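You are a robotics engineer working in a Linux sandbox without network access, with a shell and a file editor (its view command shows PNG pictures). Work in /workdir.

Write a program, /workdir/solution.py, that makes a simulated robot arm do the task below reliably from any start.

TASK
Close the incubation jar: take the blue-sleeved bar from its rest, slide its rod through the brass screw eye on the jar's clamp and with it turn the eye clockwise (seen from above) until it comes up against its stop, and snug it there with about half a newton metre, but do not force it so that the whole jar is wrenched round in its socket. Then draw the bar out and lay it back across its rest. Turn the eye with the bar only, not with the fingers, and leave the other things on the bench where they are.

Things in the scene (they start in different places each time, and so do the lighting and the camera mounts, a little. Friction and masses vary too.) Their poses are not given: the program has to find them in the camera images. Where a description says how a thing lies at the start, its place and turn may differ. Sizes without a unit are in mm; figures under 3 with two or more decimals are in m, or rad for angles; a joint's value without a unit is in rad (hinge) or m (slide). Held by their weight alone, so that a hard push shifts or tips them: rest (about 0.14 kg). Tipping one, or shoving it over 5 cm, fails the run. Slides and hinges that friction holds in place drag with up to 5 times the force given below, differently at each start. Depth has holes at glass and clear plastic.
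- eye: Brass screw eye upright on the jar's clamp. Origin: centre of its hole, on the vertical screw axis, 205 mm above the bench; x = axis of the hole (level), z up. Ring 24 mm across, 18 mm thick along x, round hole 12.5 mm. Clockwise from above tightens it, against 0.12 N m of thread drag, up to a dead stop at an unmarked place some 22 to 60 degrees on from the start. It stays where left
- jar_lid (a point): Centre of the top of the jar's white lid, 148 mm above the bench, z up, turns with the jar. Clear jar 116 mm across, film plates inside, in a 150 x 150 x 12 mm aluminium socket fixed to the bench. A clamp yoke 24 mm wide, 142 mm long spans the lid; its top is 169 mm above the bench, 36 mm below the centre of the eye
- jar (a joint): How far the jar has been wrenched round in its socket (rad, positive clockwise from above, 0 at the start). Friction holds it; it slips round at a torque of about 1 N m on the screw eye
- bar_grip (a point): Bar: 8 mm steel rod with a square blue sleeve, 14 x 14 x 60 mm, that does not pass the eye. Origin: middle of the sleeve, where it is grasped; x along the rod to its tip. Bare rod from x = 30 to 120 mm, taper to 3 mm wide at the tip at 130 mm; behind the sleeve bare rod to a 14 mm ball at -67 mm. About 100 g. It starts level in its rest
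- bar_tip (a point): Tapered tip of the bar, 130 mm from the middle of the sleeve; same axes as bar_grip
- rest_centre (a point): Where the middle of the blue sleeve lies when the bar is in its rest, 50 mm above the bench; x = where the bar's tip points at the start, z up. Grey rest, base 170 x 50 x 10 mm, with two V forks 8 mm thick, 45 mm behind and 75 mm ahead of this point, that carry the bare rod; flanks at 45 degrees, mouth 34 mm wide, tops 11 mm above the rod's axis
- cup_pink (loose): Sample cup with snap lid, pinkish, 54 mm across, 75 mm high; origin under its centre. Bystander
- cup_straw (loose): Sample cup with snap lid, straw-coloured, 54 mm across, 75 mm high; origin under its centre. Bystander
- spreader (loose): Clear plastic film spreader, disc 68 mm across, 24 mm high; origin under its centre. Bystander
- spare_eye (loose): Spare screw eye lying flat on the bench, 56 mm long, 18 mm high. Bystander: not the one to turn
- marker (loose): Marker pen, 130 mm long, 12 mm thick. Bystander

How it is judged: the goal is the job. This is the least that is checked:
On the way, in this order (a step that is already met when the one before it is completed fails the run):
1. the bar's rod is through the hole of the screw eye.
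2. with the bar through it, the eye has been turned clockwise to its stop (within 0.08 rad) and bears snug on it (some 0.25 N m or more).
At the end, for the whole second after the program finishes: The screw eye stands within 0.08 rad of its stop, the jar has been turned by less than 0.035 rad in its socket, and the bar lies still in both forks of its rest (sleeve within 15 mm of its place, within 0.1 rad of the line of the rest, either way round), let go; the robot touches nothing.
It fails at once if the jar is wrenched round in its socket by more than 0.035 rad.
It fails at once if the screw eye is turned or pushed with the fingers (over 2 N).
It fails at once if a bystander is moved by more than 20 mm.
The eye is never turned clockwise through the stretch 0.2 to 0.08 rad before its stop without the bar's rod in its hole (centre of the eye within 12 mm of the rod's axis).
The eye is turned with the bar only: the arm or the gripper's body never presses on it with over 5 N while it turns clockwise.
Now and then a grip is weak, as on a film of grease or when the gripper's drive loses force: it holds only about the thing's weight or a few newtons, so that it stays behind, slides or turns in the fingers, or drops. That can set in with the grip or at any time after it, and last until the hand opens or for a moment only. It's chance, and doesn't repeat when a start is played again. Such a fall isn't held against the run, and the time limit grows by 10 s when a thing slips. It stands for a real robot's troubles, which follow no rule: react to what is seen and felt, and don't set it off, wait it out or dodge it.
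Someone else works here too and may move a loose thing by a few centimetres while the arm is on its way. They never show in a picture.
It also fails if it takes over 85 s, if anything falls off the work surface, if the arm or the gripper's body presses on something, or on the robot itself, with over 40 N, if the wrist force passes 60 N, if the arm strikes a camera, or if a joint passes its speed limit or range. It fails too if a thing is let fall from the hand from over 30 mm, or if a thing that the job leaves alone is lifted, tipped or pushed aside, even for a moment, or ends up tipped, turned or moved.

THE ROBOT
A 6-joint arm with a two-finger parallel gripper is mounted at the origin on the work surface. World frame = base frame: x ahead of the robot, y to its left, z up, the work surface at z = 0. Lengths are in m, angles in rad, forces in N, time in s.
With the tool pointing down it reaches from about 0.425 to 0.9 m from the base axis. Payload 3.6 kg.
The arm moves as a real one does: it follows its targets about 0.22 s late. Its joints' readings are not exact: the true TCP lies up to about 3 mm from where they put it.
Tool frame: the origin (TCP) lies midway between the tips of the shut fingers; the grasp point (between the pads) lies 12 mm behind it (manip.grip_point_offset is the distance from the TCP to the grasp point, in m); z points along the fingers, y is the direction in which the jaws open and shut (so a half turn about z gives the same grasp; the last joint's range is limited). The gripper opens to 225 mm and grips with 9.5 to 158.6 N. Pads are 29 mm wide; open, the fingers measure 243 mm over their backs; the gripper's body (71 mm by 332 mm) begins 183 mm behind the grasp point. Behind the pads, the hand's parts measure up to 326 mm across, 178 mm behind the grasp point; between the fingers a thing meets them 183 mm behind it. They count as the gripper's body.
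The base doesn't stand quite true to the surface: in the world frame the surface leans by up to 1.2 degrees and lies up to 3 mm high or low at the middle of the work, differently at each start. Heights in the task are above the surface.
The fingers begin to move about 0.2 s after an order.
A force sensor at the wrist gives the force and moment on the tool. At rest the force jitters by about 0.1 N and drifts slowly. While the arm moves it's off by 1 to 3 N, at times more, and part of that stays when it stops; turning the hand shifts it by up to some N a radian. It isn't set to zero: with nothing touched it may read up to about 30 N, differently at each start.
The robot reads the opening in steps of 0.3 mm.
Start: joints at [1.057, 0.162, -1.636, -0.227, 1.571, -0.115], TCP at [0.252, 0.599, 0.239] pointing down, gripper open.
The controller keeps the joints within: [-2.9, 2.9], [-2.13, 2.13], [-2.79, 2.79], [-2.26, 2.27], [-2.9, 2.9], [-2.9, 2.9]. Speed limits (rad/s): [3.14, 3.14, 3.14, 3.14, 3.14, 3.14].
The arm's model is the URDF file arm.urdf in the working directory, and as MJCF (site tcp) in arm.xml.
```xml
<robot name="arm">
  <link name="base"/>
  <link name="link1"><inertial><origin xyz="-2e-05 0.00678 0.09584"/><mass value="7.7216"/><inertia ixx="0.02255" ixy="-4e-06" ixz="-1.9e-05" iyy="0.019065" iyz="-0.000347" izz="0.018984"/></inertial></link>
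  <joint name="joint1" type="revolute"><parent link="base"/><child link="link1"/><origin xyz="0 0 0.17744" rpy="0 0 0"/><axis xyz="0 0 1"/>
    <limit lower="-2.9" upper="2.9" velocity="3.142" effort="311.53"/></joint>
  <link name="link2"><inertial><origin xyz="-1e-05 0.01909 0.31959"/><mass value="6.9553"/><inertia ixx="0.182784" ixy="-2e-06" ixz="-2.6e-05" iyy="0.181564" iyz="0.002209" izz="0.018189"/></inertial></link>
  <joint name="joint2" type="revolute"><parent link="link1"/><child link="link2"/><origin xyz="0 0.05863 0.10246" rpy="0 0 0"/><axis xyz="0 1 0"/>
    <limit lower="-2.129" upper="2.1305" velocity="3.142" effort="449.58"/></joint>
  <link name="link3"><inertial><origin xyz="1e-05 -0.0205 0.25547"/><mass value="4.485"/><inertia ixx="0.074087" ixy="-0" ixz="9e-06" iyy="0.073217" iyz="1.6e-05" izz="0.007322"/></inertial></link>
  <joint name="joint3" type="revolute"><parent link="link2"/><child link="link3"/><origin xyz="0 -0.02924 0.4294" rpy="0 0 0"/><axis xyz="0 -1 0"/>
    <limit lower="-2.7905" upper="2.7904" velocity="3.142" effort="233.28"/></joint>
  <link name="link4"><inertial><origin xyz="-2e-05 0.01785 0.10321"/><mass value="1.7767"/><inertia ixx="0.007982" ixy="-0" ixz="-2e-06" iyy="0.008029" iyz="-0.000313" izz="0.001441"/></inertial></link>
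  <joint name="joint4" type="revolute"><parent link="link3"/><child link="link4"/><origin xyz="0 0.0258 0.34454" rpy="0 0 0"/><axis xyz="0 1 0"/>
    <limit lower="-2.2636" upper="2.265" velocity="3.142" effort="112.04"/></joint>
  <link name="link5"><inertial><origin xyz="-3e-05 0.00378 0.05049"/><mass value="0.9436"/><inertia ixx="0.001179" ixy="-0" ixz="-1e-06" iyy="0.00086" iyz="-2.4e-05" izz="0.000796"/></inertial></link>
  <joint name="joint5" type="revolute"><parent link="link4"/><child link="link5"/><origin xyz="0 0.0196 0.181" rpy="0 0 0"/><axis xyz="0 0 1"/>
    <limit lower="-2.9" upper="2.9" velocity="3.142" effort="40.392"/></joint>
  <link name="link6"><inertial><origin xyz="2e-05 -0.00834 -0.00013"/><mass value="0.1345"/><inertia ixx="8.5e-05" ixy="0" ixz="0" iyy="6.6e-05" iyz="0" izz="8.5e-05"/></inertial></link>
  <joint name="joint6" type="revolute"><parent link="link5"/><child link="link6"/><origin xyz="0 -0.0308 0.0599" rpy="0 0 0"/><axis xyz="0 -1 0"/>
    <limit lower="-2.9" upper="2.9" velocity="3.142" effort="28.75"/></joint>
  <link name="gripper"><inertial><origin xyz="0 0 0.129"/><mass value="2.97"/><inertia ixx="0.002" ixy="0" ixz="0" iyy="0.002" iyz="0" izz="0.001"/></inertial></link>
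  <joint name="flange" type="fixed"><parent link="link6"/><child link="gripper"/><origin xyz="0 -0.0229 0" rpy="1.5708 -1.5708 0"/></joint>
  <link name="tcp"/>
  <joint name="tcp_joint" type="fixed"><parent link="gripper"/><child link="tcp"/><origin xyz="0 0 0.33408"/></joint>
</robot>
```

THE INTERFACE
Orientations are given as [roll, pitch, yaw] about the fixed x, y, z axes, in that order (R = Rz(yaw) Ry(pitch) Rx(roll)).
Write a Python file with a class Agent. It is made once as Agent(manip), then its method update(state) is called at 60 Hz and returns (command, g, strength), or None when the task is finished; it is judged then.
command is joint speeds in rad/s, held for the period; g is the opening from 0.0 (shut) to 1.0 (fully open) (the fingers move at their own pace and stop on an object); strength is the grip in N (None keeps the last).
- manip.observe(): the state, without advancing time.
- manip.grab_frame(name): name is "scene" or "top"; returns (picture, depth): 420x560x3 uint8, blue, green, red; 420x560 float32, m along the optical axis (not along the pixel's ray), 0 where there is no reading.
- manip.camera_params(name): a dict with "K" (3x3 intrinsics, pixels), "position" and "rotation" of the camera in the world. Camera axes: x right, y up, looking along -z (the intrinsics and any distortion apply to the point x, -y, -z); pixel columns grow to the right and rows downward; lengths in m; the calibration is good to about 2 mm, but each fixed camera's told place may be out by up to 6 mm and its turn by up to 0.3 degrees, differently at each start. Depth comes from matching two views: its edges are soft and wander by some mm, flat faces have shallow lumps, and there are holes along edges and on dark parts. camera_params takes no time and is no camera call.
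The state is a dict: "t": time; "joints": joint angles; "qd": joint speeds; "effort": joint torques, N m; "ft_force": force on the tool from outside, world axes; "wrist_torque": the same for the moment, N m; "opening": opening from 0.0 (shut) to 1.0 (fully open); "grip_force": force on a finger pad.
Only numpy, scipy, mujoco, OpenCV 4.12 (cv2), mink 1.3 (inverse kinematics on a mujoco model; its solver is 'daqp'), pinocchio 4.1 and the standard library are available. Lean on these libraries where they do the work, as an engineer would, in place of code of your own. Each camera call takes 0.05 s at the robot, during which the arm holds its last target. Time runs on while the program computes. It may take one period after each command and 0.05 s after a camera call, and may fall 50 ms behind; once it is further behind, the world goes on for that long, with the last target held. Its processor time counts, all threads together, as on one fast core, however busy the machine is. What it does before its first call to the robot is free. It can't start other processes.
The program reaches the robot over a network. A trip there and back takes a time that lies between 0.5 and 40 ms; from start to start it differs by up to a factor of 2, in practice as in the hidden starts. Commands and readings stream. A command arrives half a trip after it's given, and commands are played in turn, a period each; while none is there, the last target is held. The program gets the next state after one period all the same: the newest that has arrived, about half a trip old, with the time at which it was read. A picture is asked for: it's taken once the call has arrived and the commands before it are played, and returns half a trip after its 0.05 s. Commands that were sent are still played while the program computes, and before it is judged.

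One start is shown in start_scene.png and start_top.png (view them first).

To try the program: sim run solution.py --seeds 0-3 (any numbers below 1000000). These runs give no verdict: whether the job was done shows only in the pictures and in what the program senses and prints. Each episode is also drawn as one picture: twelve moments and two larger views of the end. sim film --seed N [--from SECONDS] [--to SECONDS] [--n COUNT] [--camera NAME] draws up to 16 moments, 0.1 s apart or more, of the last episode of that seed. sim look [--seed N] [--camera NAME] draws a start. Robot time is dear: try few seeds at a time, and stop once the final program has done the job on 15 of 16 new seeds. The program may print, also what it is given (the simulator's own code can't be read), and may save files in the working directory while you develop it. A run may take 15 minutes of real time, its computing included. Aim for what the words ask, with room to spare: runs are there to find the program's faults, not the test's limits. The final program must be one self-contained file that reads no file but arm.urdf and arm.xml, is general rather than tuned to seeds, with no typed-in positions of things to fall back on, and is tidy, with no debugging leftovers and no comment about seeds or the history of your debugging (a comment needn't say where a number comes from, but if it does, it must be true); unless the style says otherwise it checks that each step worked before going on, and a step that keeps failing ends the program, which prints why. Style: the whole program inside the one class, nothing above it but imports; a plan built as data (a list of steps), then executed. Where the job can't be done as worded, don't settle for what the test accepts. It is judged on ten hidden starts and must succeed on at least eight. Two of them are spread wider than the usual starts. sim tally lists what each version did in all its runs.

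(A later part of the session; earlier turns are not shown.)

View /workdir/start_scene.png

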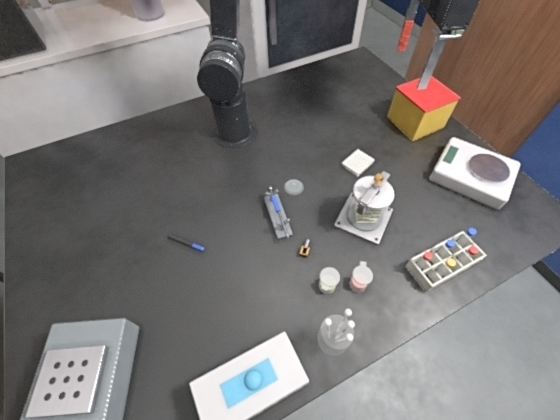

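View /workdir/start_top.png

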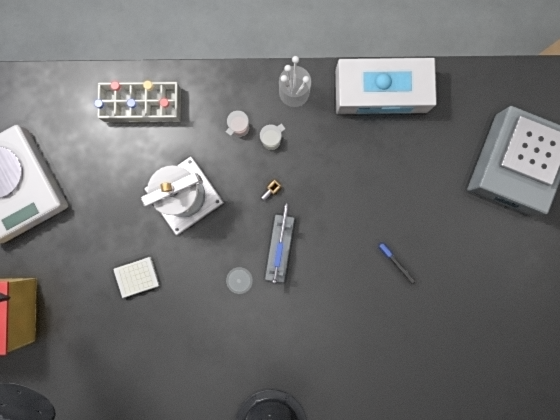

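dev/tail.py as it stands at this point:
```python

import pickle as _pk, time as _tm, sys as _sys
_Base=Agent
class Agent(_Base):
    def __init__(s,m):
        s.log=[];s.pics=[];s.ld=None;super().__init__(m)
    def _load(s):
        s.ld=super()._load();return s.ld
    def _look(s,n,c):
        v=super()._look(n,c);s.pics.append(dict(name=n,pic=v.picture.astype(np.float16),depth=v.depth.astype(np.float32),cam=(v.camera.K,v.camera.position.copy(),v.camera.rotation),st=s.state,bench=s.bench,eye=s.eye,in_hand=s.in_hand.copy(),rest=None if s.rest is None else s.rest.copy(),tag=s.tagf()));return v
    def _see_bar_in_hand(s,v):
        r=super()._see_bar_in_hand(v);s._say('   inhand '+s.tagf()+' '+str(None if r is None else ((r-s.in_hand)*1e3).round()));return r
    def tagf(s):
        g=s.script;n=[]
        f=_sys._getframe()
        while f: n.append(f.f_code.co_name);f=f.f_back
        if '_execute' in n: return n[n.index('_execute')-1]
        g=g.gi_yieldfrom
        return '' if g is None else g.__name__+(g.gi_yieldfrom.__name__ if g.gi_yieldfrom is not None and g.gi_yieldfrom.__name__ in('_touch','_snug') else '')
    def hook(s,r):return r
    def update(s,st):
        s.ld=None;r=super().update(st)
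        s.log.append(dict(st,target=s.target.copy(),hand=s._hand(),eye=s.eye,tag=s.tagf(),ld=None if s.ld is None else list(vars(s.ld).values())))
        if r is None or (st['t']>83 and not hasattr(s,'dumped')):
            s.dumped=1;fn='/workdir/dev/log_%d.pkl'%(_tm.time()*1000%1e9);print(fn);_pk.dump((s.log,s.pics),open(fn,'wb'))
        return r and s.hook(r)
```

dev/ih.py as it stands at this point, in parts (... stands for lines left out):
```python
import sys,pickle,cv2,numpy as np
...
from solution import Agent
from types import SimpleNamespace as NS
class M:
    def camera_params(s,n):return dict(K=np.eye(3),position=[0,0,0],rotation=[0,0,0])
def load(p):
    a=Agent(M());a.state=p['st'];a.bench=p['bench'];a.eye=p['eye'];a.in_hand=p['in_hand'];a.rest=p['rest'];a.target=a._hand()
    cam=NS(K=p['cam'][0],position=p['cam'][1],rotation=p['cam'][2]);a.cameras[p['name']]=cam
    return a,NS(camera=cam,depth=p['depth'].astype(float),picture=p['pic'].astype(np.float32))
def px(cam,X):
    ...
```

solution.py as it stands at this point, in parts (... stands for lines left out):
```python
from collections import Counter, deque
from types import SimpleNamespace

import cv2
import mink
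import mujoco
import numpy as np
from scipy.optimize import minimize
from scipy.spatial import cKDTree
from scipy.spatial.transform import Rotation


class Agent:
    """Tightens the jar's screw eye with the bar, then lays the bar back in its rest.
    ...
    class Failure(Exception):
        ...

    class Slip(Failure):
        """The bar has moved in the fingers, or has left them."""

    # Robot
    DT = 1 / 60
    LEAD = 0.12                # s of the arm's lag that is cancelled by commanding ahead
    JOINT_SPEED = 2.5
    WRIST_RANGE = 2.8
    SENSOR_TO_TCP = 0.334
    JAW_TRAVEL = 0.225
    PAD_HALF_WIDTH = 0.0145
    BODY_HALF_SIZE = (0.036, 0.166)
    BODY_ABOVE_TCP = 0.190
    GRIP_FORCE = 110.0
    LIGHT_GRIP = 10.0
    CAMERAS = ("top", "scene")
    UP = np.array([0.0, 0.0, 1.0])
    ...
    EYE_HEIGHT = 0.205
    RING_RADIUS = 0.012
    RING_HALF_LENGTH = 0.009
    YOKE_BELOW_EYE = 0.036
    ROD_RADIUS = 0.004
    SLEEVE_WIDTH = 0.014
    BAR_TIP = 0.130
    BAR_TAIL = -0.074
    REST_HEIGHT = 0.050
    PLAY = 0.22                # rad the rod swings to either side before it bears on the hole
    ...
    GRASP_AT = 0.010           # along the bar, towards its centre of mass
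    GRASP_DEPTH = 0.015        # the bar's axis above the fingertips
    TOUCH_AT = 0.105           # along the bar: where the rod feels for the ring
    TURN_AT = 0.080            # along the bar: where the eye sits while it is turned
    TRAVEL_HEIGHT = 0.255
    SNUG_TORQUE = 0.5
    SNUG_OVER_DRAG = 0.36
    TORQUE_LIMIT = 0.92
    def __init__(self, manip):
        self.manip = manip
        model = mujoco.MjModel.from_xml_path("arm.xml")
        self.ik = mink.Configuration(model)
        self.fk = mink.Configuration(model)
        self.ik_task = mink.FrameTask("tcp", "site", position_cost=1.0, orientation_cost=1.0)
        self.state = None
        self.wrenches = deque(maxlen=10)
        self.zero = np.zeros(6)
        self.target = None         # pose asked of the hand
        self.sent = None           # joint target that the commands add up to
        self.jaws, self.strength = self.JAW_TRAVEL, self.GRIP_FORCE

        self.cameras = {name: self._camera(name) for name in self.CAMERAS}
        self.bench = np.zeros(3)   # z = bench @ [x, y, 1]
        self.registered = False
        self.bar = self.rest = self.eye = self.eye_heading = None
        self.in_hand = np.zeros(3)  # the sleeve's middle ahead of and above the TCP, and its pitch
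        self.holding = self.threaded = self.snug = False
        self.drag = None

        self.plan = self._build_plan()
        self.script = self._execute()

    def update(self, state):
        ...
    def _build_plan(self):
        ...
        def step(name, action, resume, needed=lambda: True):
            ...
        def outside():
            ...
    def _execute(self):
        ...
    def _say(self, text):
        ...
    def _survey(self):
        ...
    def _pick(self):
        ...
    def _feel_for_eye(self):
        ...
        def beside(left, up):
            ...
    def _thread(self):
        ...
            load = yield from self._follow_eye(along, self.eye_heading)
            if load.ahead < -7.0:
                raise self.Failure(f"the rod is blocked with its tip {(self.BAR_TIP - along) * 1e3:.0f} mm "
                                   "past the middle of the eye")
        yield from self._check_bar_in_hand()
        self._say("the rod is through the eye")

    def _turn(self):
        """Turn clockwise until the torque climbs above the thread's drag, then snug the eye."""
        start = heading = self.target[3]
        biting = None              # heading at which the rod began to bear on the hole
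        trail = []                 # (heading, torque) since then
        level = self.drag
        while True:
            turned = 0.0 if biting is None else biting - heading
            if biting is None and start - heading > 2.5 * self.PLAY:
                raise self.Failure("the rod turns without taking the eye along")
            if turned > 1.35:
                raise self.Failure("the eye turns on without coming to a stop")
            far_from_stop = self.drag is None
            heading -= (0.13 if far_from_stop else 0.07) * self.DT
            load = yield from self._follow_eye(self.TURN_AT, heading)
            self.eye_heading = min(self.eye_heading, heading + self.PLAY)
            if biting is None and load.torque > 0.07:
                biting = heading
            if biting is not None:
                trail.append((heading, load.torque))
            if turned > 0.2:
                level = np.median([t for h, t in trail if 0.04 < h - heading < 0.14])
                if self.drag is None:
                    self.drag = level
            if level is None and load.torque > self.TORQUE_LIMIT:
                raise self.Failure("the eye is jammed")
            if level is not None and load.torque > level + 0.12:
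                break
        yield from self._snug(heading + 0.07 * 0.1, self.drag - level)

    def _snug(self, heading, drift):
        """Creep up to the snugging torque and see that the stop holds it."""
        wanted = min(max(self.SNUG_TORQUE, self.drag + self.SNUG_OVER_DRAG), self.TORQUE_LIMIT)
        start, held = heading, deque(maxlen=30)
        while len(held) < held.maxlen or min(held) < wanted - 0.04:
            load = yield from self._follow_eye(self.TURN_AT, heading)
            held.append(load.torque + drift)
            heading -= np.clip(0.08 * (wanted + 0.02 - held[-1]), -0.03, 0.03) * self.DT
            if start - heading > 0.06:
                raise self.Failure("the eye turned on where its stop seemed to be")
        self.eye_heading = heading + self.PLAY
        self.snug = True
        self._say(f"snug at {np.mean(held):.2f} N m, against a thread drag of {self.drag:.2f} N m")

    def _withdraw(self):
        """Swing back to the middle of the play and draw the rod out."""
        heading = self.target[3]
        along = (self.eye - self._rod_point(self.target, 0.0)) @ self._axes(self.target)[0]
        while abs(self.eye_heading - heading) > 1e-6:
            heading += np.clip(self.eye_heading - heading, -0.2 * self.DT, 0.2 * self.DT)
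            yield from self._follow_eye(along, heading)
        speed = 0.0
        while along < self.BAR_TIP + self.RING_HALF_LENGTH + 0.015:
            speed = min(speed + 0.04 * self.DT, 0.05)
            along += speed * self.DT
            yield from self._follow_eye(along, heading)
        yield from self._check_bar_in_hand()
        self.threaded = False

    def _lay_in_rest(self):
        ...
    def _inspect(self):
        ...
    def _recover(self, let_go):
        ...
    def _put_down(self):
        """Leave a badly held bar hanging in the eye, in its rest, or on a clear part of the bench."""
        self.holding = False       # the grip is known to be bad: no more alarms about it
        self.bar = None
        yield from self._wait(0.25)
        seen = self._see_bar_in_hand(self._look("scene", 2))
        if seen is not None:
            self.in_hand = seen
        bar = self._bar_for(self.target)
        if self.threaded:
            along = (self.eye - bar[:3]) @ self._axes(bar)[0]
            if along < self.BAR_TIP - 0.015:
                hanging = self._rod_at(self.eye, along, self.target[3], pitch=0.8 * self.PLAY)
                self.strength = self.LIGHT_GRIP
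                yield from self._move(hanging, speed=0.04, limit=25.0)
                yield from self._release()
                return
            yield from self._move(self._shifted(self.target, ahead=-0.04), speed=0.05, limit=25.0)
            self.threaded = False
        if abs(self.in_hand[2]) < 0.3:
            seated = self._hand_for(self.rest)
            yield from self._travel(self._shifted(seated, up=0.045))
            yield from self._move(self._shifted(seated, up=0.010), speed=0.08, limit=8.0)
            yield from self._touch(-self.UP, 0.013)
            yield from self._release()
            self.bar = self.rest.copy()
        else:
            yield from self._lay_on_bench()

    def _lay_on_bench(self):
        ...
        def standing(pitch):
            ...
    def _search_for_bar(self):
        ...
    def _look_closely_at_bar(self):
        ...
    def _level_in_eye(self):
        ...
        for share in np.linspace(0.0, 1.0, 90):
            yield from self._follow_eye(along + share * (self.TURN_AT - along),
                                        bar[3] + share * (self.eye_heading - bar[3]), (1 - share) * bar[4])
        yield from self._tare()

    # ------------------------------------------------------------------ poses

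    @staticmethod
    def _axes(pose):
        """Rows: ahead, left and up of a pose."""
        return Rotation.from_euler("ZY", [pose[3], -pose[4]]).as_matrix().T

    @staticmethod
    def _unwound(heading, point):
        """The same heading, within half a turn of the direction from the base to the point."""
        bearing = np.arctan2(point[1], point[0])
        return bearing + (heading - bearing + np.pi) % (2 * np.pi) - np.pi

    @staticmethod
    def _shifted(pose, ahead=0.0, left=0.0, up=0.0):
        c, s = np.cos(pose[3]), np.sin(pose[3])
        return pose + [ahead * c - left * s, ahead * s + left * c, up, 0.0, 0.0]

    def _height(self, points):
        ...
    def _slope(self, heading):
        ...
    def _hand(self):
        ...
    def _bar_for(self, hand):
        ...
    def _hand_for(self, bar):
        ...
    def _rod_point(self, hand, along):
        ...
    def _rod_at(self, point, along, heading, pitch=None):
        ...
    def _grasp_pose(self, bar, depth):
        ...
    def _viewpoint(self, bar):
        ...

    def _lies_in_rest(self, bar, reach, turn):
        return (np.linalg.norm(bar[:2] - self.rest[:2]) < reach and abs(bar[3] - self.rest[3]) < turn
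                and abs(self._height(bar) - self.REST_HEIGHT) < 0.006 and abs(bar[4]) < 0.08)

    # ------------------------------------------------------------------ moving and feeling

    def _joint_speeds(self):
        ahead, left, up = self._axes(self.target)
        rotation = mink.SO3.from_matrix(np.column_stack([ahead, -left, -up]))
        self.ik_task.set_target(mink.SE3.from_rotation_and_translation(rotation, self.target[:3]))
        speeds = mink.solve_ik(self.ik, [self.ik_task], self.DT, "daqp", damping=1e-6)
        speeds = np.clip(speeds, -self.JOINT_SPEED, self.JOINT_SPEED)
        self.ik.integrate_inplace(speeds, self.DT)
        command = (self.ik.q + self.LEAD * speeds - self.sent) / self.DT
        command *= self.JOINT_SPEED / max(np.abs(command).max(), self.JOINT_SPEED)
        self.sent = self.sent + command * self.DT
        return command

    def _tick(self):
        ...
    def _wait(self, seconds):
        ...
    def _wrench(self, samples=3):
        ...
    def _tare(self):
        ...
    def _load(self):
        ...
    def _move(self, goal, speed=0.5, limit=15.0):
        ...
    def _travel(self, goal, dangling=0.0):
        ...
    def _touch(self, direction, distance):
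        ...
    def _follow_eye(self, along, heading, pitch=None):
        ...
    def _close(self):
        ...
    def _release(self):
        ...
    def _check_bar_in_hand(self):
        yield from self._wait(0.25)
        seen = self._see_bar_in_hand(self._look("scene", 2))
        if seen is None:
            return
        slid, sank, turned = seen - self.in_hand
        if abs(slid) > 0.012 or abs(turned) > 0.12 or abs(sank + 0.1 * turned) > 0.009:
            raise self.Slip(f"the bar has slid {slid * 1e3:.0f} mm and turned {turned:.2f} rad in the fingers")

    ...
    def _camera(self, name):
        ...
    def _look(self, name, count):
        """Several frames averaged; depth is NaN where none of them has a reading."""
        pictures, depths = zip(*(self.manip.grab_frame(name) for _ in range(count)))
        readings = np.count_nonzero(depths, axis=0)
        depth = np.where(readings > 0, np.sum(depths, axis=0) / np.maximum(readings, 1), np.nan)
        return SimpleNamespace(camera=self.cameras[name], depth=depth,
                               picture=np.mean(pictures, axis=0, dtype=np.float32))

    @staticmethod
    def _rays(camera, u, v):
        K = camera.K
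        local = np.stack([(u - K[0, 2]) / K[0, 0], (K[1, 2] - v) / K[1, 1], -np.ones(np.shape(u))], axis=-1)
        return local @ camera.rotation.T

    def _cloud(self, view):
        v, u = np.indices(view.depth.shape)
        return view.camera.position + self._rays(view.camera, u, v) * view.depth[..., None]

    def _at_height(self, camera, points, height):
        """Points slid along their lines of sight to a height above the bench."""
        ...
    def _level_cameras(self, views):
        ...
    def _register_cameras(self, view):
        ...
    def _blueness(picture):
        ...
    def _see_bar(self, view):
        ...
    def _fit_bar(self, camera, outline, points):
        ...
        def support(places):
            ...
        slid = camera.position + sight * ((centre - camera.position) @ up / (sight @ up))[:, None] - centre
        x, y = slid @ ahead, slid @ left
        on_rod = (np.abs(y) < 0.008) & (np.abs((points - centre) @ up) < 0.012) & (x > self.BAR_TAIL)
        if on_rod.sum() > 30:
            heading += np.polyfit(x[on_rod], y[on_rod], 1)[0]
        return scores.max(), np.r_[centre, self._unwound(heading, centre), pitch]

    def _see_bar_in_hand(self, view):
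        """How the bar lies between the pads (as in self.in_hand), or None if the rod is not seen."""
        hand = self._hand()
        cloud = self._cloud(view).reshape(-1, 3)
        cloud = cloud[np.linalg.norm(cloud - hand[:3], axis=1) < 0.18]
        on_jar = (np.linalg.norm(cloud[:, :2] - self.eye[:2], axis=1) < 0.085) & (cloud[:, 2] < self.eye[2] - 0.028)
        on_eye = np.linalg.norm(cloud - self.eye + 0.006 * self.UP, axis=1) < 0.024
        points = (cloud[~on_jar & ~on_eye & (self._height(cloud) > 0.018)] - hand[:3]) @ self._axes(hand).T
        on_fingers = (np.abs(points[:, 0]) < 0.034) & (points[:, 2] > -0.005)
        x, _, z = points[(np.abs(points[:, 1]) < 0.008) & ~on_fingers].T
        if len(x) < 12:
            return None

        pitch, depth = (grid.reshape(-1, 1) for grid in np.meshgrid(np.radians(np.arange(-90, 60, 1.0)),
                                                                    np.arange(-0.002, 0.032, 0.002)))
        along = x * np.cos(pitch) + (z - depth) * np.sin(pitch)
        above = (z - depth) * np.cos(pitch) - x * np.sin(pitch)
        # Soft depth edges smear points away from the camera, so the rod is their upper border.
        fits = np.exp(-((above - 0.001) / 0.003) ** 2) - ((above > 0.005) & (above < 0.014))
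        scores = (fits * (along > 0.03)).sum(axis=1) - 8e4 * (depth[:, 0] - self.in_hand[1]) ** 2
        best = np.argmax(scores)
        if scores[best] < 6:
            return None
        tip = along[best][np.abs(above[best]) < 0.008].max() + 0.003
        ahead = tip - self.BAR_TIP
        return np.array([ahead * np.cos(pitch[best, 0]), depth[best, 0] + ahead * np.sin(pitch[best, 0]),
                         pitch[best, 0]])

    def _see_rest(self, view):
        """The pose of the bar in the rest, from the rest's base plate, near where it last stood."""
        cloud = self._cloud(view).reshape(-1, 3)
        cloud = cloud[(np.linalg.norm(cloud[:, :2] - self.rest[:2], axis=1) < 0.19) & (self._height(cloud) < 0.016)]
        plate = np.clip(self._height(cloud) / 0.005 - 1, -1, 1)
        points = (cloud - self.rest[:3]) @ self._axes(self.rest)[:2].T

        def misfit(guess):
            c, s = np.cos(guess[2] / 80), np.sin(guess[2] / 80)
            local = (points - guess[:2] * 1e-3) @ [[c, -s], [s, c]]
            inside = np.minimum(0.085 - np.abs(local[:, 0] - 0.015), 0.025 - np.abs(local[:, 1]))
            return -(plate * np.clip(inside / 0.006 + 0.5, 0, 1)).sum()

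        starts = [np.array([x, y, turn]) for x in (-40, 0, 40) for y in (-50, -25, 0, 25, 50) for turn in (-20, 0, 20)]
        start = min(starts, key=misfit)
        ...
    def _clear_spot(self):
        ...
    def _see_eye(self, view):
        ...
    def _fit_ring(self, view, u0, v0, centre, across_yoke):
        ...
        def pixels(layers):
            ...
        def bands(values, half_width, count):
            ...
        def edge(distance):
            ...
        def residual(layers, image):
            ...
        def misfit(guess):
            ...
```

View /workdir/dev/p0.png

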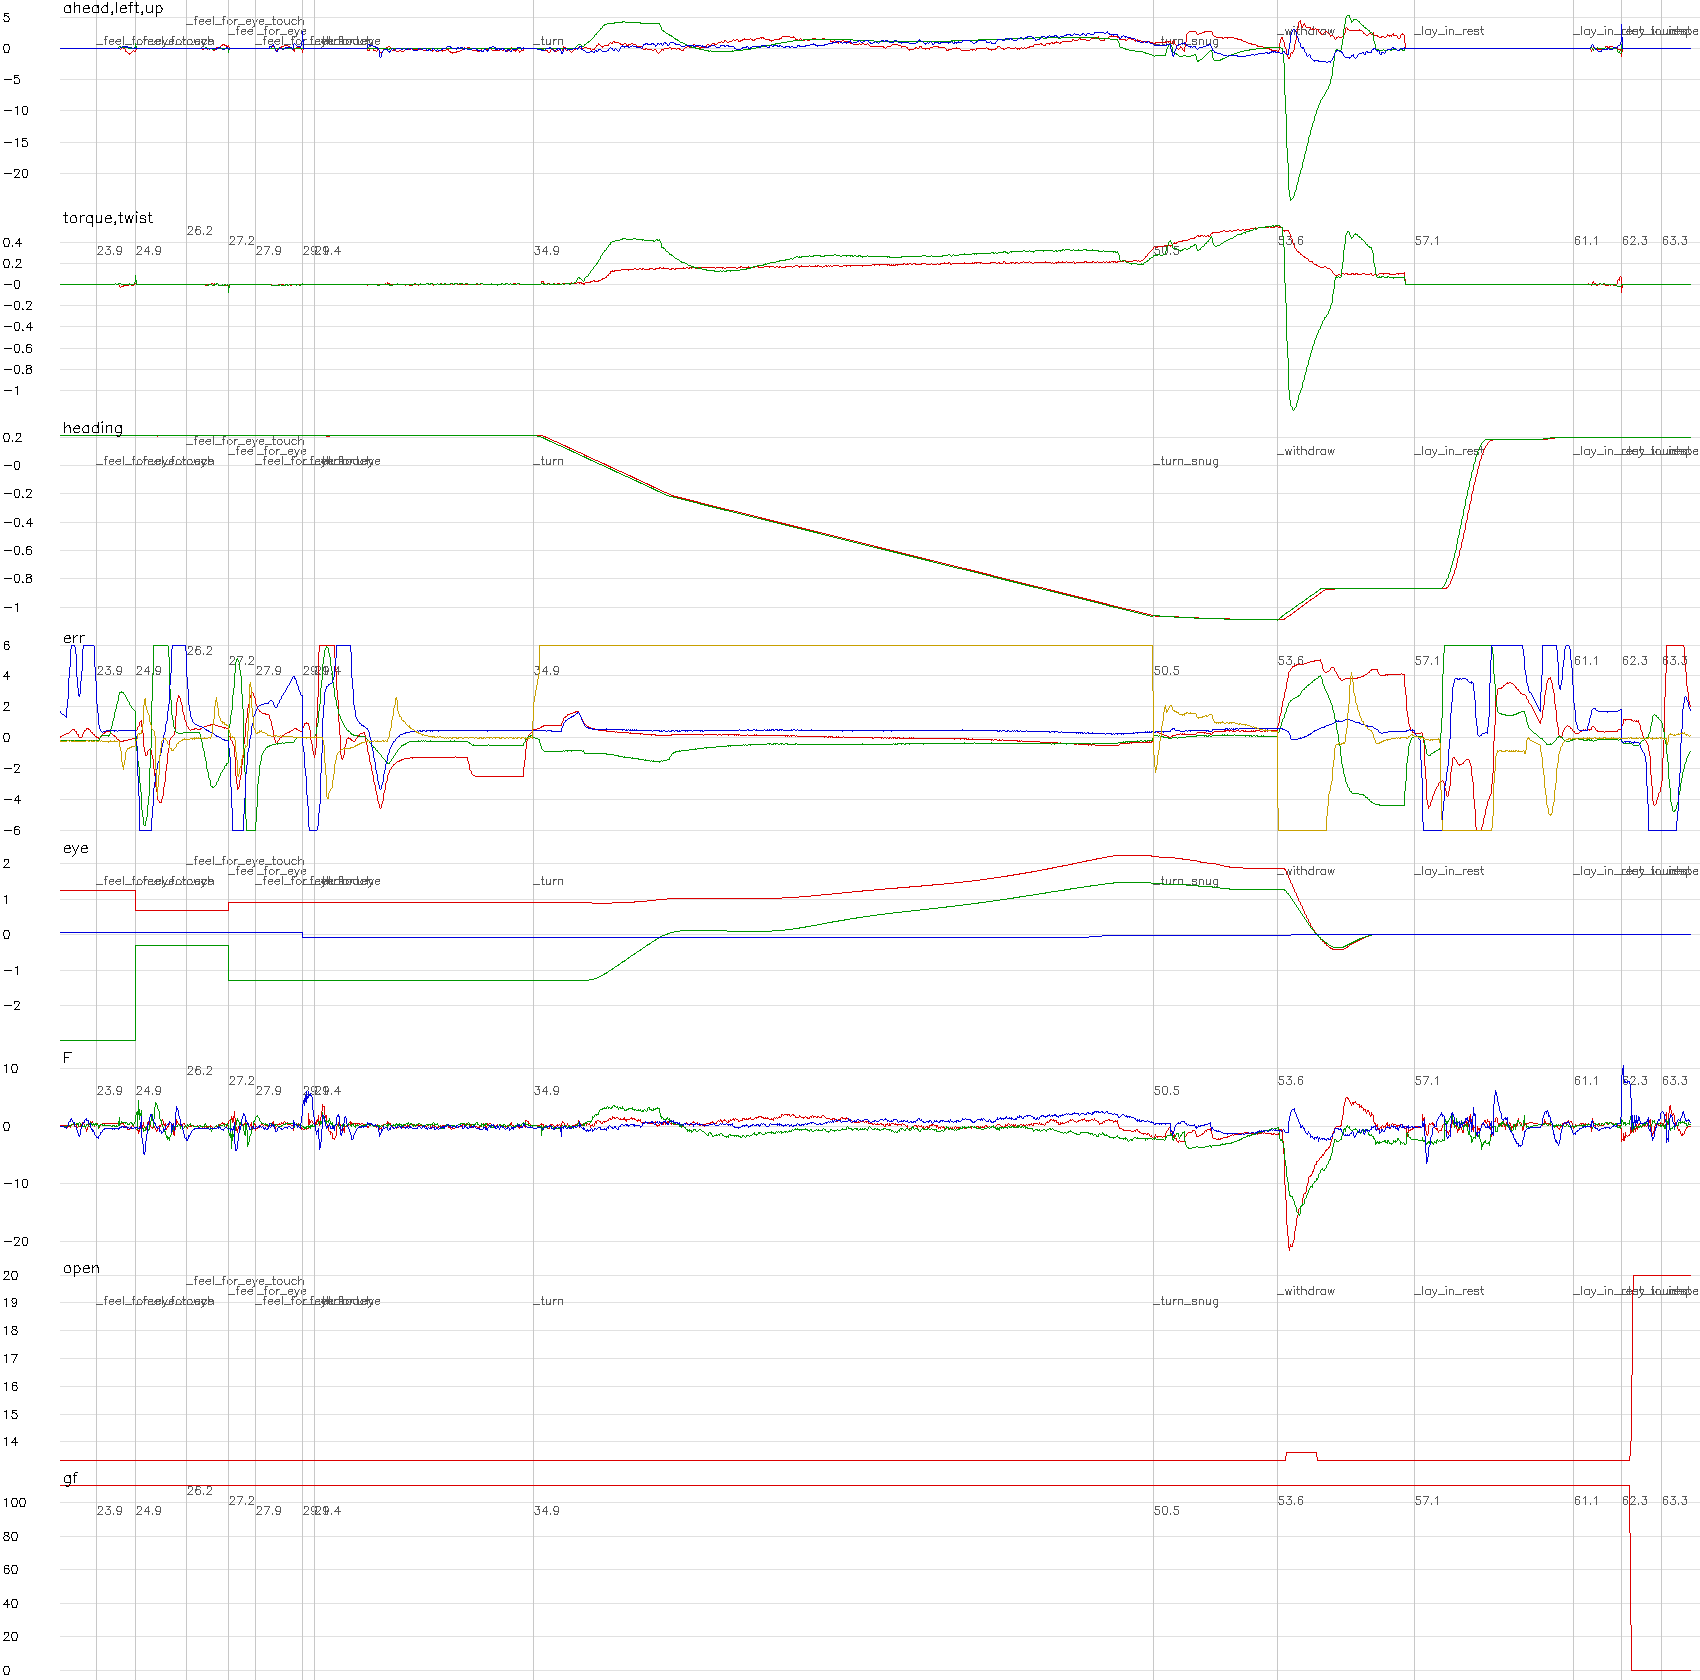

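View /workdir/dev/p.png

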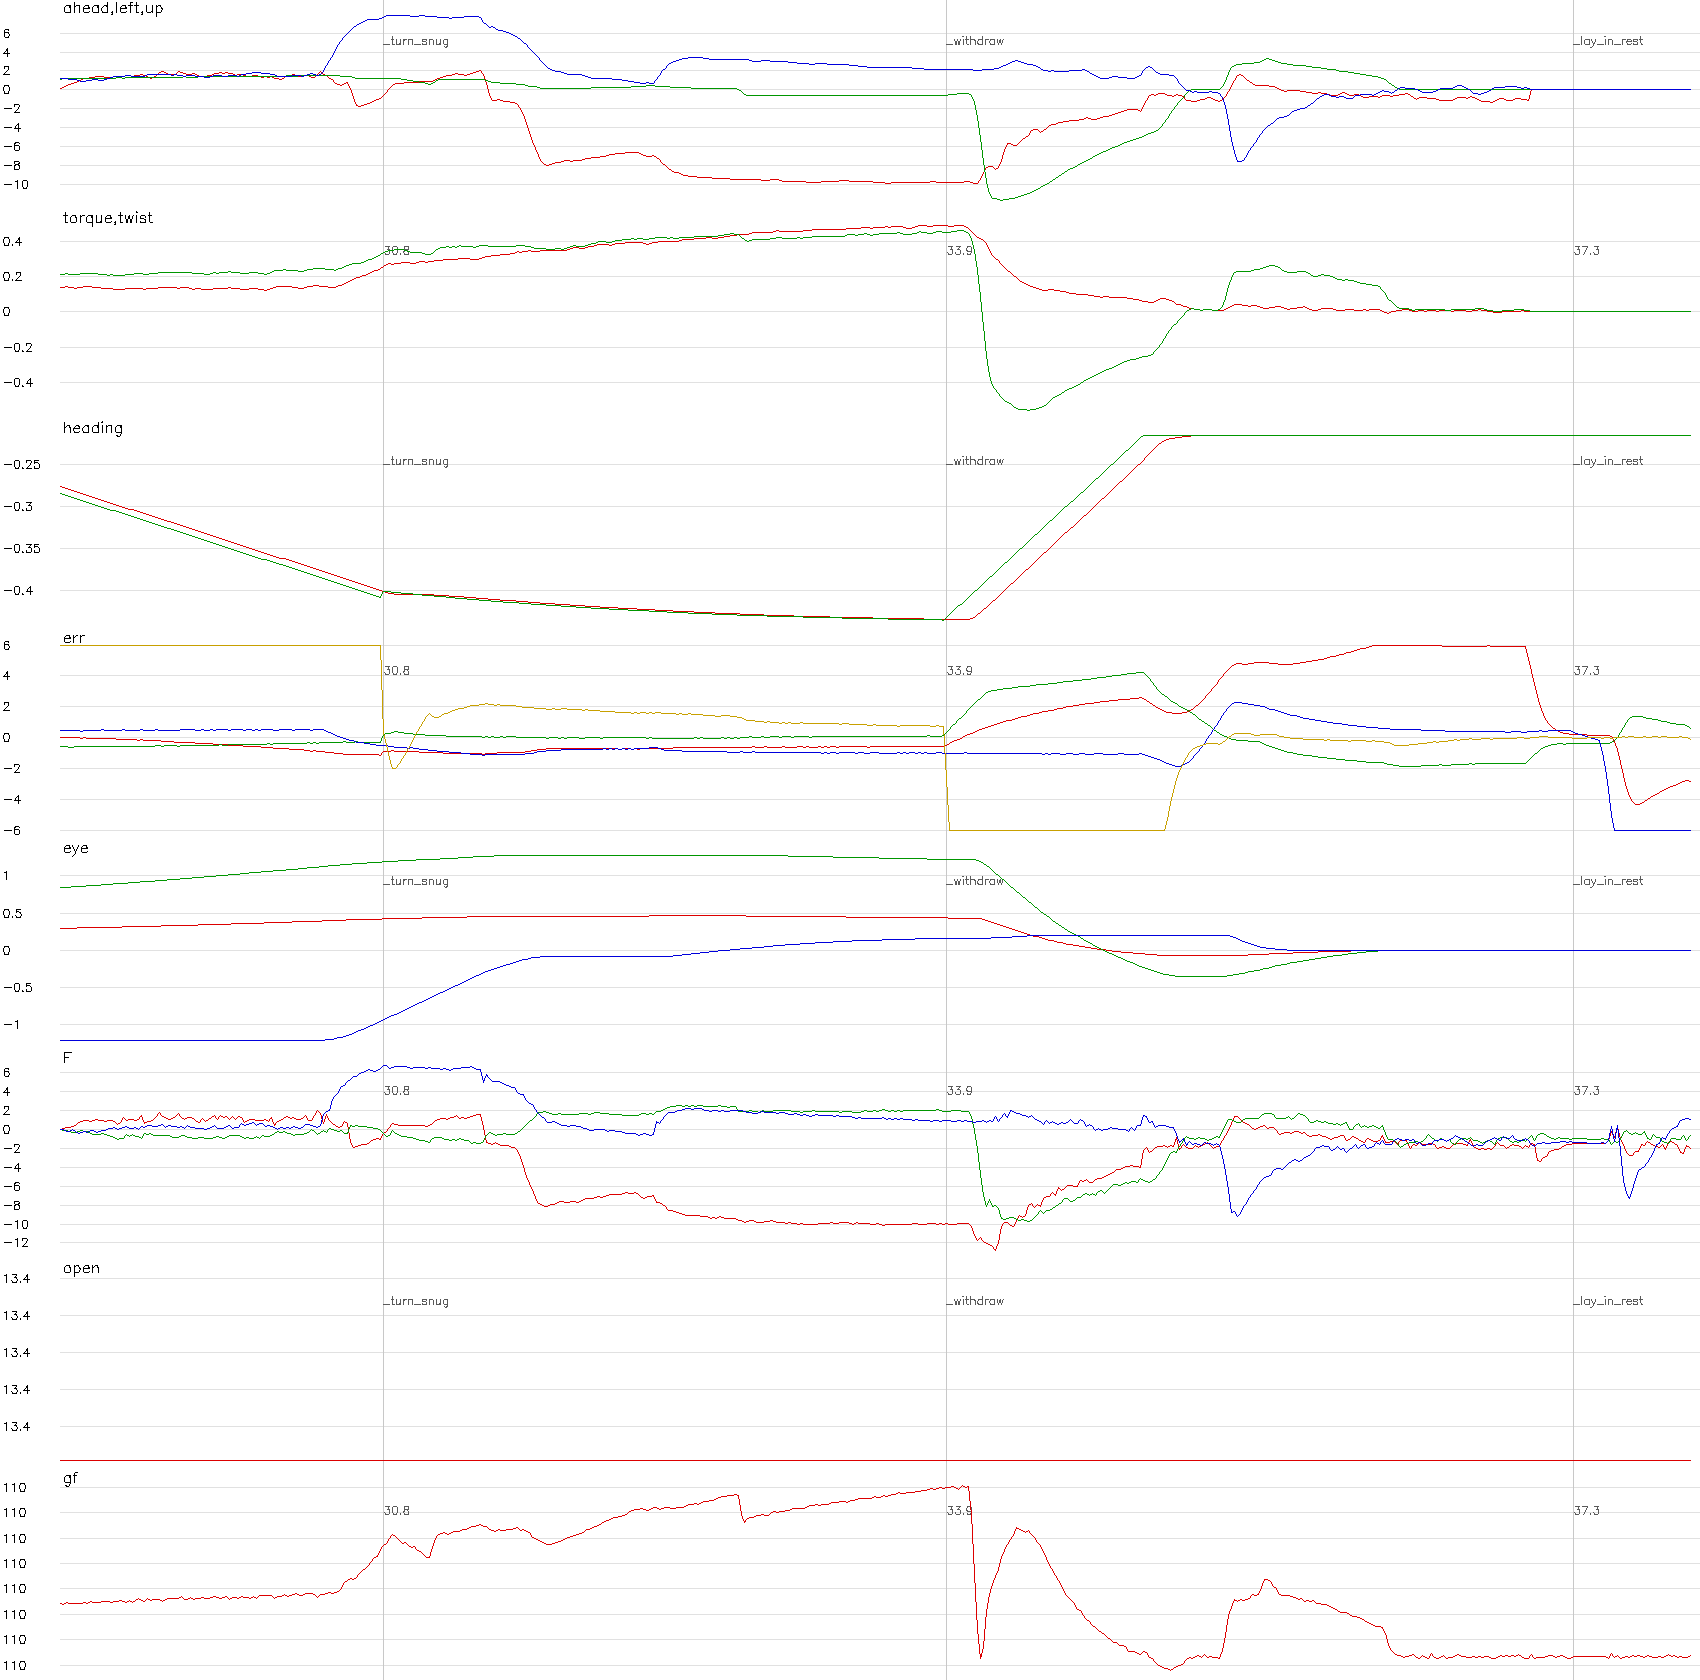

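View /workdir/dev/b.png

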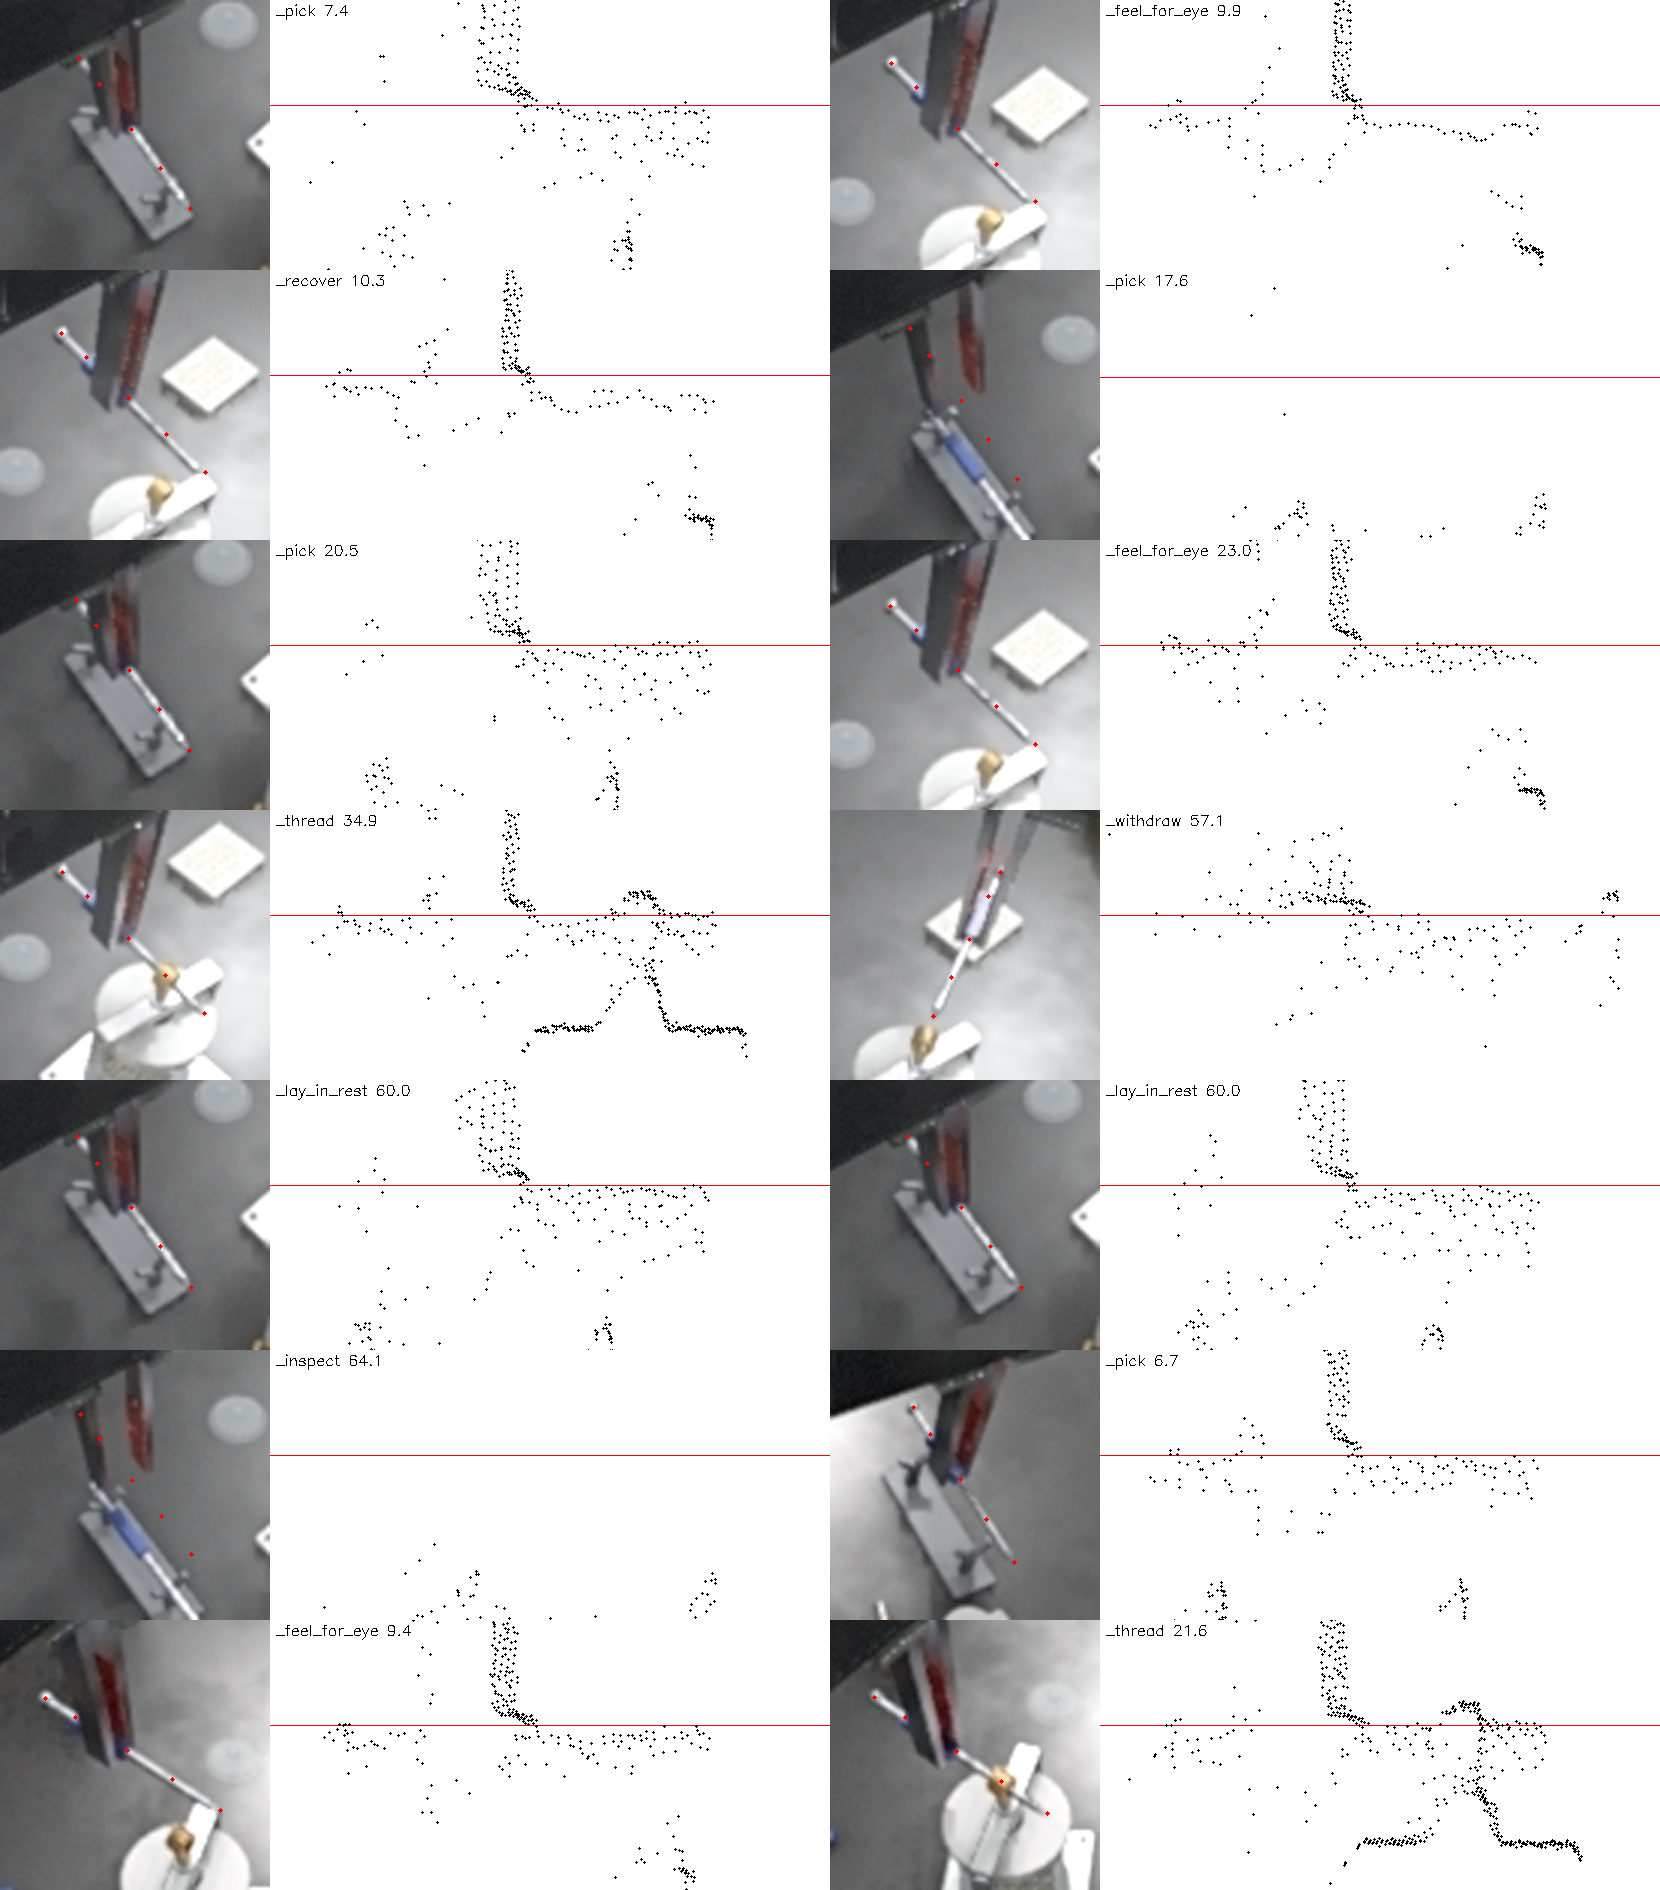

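```bash
cd /workdir; cat > dev/ed.py <<'E'
import re
class Ed:
    def __init__(s):s.s=open('/workdir/solution.py').read()
    def r(s,a,b):
        assert s.s.count(a)==1,(s.s.count(a),a);s.s=s.s.replace(a,b)
    def fn(s,name,new):
        m=re.search(r'^    def %s\(.*?(?=^    (def |@|# ---)|\Z)'%name,s.s,re.S|re.M);assert m,name
        s.s=s.s[:m.start()]+(new.strip('\n')+'\n\n' if new else '')+s.s[m.end():]
    def w(s):open('/workdir/solution.py','w').write(s.s.rstrip('\n')+'\n')
E
cat > dev/e1.py <<'E'
from ed import Ed
e=Ed()
e.r("    JOINT_SPEED = 2.5\n","""    STICTION = np.array([1.5, 2.5, 3.3, 3.0, 1.5, 2.5]) * 1e-3  # rad of target that frees each joint
    STICTION_TIME = 0.2        # s in which the arm's own controller takes that over
    JOINT_SPEED = 2.5
""")
e.r("        self.jaws, self.strength = self.JAW_TRAVEL, self.GRIP_FORCE\n","""        self.heading_for = np.zeros(6)  # way each joint is going, from -1 to 1
        self.taken_over = np.zeros(6)
        self.jaws, self.strength = self.JAW_TRAVEL, self.GRIP_FORCE
""".replace("heading_for","going"))
e.r("""        command = (self.ik.q + self.LEAD * speeds - self.sent) / self.DT
""","""        self.going = np.clip(self.going + speeds * self.DT / 2e-4, -1.0, 1.0)
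        self.taken_over += (self.going - self.taken_over) * self.DT / self.STICTION_TIME
        nudge = self.STICTION * (self.going - self.taken_over)
        nudge_rate = (nudge - self.nudge) / self.DT
        self.nudge = nudge
        command = (self.ik.q + nudge + self.LEAD * (speeds + nudge_rate) - self.sent) / self.DT
""")
e.r("        self.taken_over = np.zeros(6)\n","        self.taken_over = np.zeros(6)\n        self.nudge = np.zeros(6)\n")
e.r("    def _joint_speeds(self):\n",'    def _joint_speeds(self):\n        """Follow the target, commanding ahead of the lag and nudging joints that reverse."""\n')
e.fn('_turn','''
    def _turn(self):
        """Turn clockwise until the torque climbs above the thread's steady drag, then snug the eye."""
        start = heading = self.target[3]
        trail = []                 # (heading, torque)
        level = self.drag          # the drag as the drifting sensor reads it now
        while not self.snug:
            if start - heading > 1.3 + 2 * self.PLAY:
                raise self.Failure("the eye turns on without coming to a stop")
            speed = 0.14 if level is None or level < 0.3 else 0.08
            heading -= speed * self.DT
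            load = yield from self._follow_eye(self.TURN_AT, heading)
            self.eye_heading = min(self.eye_heading, heading + self.PLAY)
            trail.append((heading, load.torque))
            lately = [torque for passed, torque in trail if 0.04 < passed - heading < 0.16]
            if start - heading > 0.16 and min(lately) > 0.05 and np.ptp(np.percentile(lately, [5, 95])) < 0.05:
                level = np.median(lately)
                self.drag = self.drag or level
            if level is None:
                if load.torque > self.TORQUE_LIMIT:
                    raise self.Failure("the eye is jammed")
                if start - heading > 3.5 * self.PLAY:
                    raise self.Failure("the rod turns without taking the eye along")
            elif load.torque > level + 0.12:
                heading = yield from self._snug(heading + 0.08 * speed, self.drag - level)
''')
e.fn('_snug','''
    def _snug(self, heading, drift):
        """Creep up to the snugging torque and see whether the eye bears it. Returns the heading reached."""
        wanted = min(max(self.SNUG_TORQUE, self.drag + self.SNUG_OVER_DRAG), self.TORQUE_LIMIT)
        start, held = heading, deque(maxlen=30)
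        for _ in range(round(5.0 / self.DT)):
            load = yield from self._follow_eye(self.TURN_AT, heading)
            held.append(load.torque + drift)
            heading -= np.clip(0.25 * (wanted + 0.015 - held[-1]), -0.04, 0.04) * self.DT
            if start - heading > 0.09:
                break
            if len(held) == held.maxlen and min(held) > wanted - 0.03:
                self.eye_heading = heading + self.PLAY + 0.02
                self.snug = True
                self._say(f"snug at {np.mean(held):.2f} N m, against a thread drag of {self.drag:.2f} N m")
                break
        return heading
''')
e.r("""        while abs(self.eye_heading - heading) > 1e-6:
            heading += np.clip(self.eye_heading - heading, -0.2 * self.DT, 0.2 * self.DT)
""","""        speed = 0.0
        while abs(self.eye_heading - heading) > 1e-6:
            speed = min(speed + 0.2 * self.DT, 0.25)
            heading += np.clip(self.eye_heading - heading, -speed * self.DT, speed * self.DT)
""")
e.fn('_see_bar_in_hand','''
    def _see_bar_in_hand(self, view):
        """How the bar lies between the pads (as in self.in_hand), or None if the rod is not seen."""
        hand = self._hand()
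        ahead, left, up = self._axes(hand)
        grey = view.picture.mean(axis=2)
        ridge = np.clip(np.abs(grey - cv2.medianBlur(grey.astype(np.uint8), 7)) / 25, 0, 1)
        nearest = cv2.erode(np.nan_to_num(view.nearest, nan=9.0), np.ones((3, 3)))
        beyond = cv2.dilate(np.nan_to_num(view.nearest, nan=9.0), np.ones((7, 7))) - nearest

        def evidence(pitch, depth, aside, stations):
            """How much each place looks like a thin thing standing out, at the depth it should have."""
            x, z = stations * np.cos(pitch), depth + stations * np.sin(pitch)
            places = hand[:3] + x[..., None] * ahead + z[..., None] * up + aside[..., None] * left
            u, v, distance = self._project(view.camera, places)
            gap = map_coordinates(nearest, [v, u], order=0) - distance + self.ROD_RADIUS
            # Soft depth edges put a thin rod too far away, but never too near.
            fits = np.exp(-(gap / np.where(gap < 0, 0.005, 0.018)) ** 2)
            fits *= map_coordinates(beyond, [v, u], order=0) > 0.012
            fits *= (np.abs(x) > 0.02) | (z < -0.005)
            return fits * (0.5 + 0.5 * map_coordinates(ridge, [v, u], order=1))

        held_at = self.in_hand[1] - self.in_hand[0] * np.tan(self.in_hand[2])
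        turn, sink, aside = (grid.reshape(-1, 1) for grid in np.meshgrid(
            np.radians(np.arange(-90, 70, 2)), np.arange(-0.012, 0.0081, 0.004), np.arange(-0.003, 0.0031, 0.0015)))
        stations = np.r_[np.arange(-0.075, -0.04, 0.008), np.arange(0.03, 0.111, 0.004)]
        scores = evidence(self.in_hand[2] + turn, held_at + sink, aside, stations).mean(axis=1)
        best = np.argmax(scores - 0.2 * np.minimum(np.abs(turn[:, 0]), 0.3) - 6 * np.abs(sink[:, 0]))
        if scores[best] < 0.25:
            return None
        pitch, depth = self.in_hand[2] + turn[best], held_at + sink[best]
        stations = np.arange(0.04, 0.2, 0.001)
        along_rod = evidence(pitch, depth, aside[best], stations)
        along_rod[np.linalg.norm(self._rod_point(hand, stations[:, None] - self.in_hand[0]) - self.eye, axis=1)
                  < 0.016] = 0.3
        slid = stations[np.argmax(np.cumsum(along_rod - 0.33))] + 0.004 - self.BAR_TIP
        return np.r_[slid * np.cos(pitch), depth + slid * np.sin(pitch), pitch]
''')
e.r("from scipy.optimize","from scipy.ndimage import map_coordinates\nfrom scipy.optimize")
e.r("""        return SimpleNamespace(camera=self.cameras[name], depth=depth,
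""","""        nearest = np.fmin.reduce(np.where(np.array(depths) > 0, depths, np.nan), axis=0)
        return SimpleNamespace(camera=self.cameras[name], depth=depth, nearest=nearest,
""")
e.r("    def _cloud(self, view):",'''    @staticmethod
    def _project(camera, points):
        """Column, row and depth at which points appear."""
        x, y, z = np.moveaxis((points - camera.position) @ camera.rotation, -1, 0)
        return camera.K[0, 2] - camera.K[0, 0] * x / z, camera.K[1, 2] + camera.K[1, 1] * y / z, -z

    def _cloud(self, view):''')
e.w()
E
cd dev; python e1.py; sed -i "s/depth=v.depth.astype(np.float32),/depth=v.depth.astype(np.float32),near=v.nearest,/" tail.py
sed -i "s/depth=p\['depth'\].astype(float),/depth=p['depth'].astype(float),nearest=p.get('near',p['depth']),/" ih.py
cat > ih2.py <<'E'
from ih import *
import time
np.set_printoptions(suppress=True,linewidth=200)
for f in sys.argv[1:]:
    for p in pickle.load(open('dev/'+f,'rb'))[1][3:]:
        if p['name']!='scene' or p['st']['opening']>.08:continue
        a,v=load(p);o=[];ih=a.in_hand.copy()
        for dp in(0,.12,-.12,.25,-.25,.8):
            a.in_hand=ih+[0,dp*ih[0],dp];t=time.time();r=a._see_bar_in_hand(v);o.append(None if r is None else ((r-ih)*1e3).round().astype(int).tolist())
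        print('%14s'%p['tag'],o,round(time.time()-t,3))
E
python ih2.py log_223521893.pkl log_223504701.pkl
```

```text
         _pick [[-1, 0, -35], [-1, -4, 15], [-1, 1, -50], [-1, -4, 6], [-1, 0, -41], [-1, 3, -73]] 0.015
 _feel_for_eye [[-7, -7, -70], [-2, -7, -55], [-4, -7, -85], [-4, -3, -64], [-8, -7, -75], [-2, -5, -73]] 0.015
      _recover [[-1, -7, -70], [-1, -7, -55], [-1, -7, -50], [-1, -7, -64], [-4, -7, -75], [-1, -5, -73]] 0.015
         _pick [[0, -4, 35], [0, 0, -20], [0, 0, -15], [0, -4, 41], [2, 0, -6], [2, 3, -38]] 0.015
 _feel_for_eye [[-5, 1, -70], [-4, 1, -55], [-3, 1, -50], [-4, 1, -64], [-5, 1, -75], [-3, -1, -38]] 0.015
       _thread [[3, 0, 0], [4, 0, 15], [2, 0, -15], [3, 0, 6], [2, 0, -6], [3, 2, -3]] 0.015
     _withdraw [[-2, 5, -105], [-2, 1, -55], [-2, 5, -85], [-1, 5, -99], [-2, 5, -110], [-2, 3, -73]] 0.015
  _lay_in_rest [[-2, 0, -35], [-2, -4, 15], [-2, 1, -50], [-2, 0, -29], [-2, 0, -41], [-2, 3, -73]] 0.015
  _lay_in_rest [[-2, -4, 0], [-2, 1, -55], [-2, 1, -50], [-2, 1, -64], [-2, 1, -75], [-2, -1, -38]] 0.015
         _pick [[-1, 0, -35], [-2, 1, -55], [-2, 1, -50], [-1, 0, -29], [-1, 0, -41], [-2, -1, -38]] 0.015
 _feel_for_eye [[0, -4, 0], [-2, -4, 15], [0, -4, -15], [-2, -4, 6], [1, -4, -6], [-2, -2, -3]] 0.015
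       _thread [[0, 4, 35], [-2, 3, 50], [-3, 3, 55], [-1, 4, 41], [0, 4, 29], [-2, 1, 67]] 0.016
     _withdraw [[-2, -4, 0], [0, -8, 50], [-3, -4, -15], [-1, -8, 41], [-2, -4, -6], [-3, -1, -38]] 0.015
  _lay_in_rest [[-1, -4, 0], [-2, -4, -20], [-2, 1, -50], [-1, -4, 6], [-2, 0, -41], [0, -2, -3]] 0.015
  _lay_in_rest [[-1, -4, 0], [-1, -4, 15], [1, 0, -50], [-1, -4, 6], [0, 0, -41], [0, -1, -38]] 0.016
```

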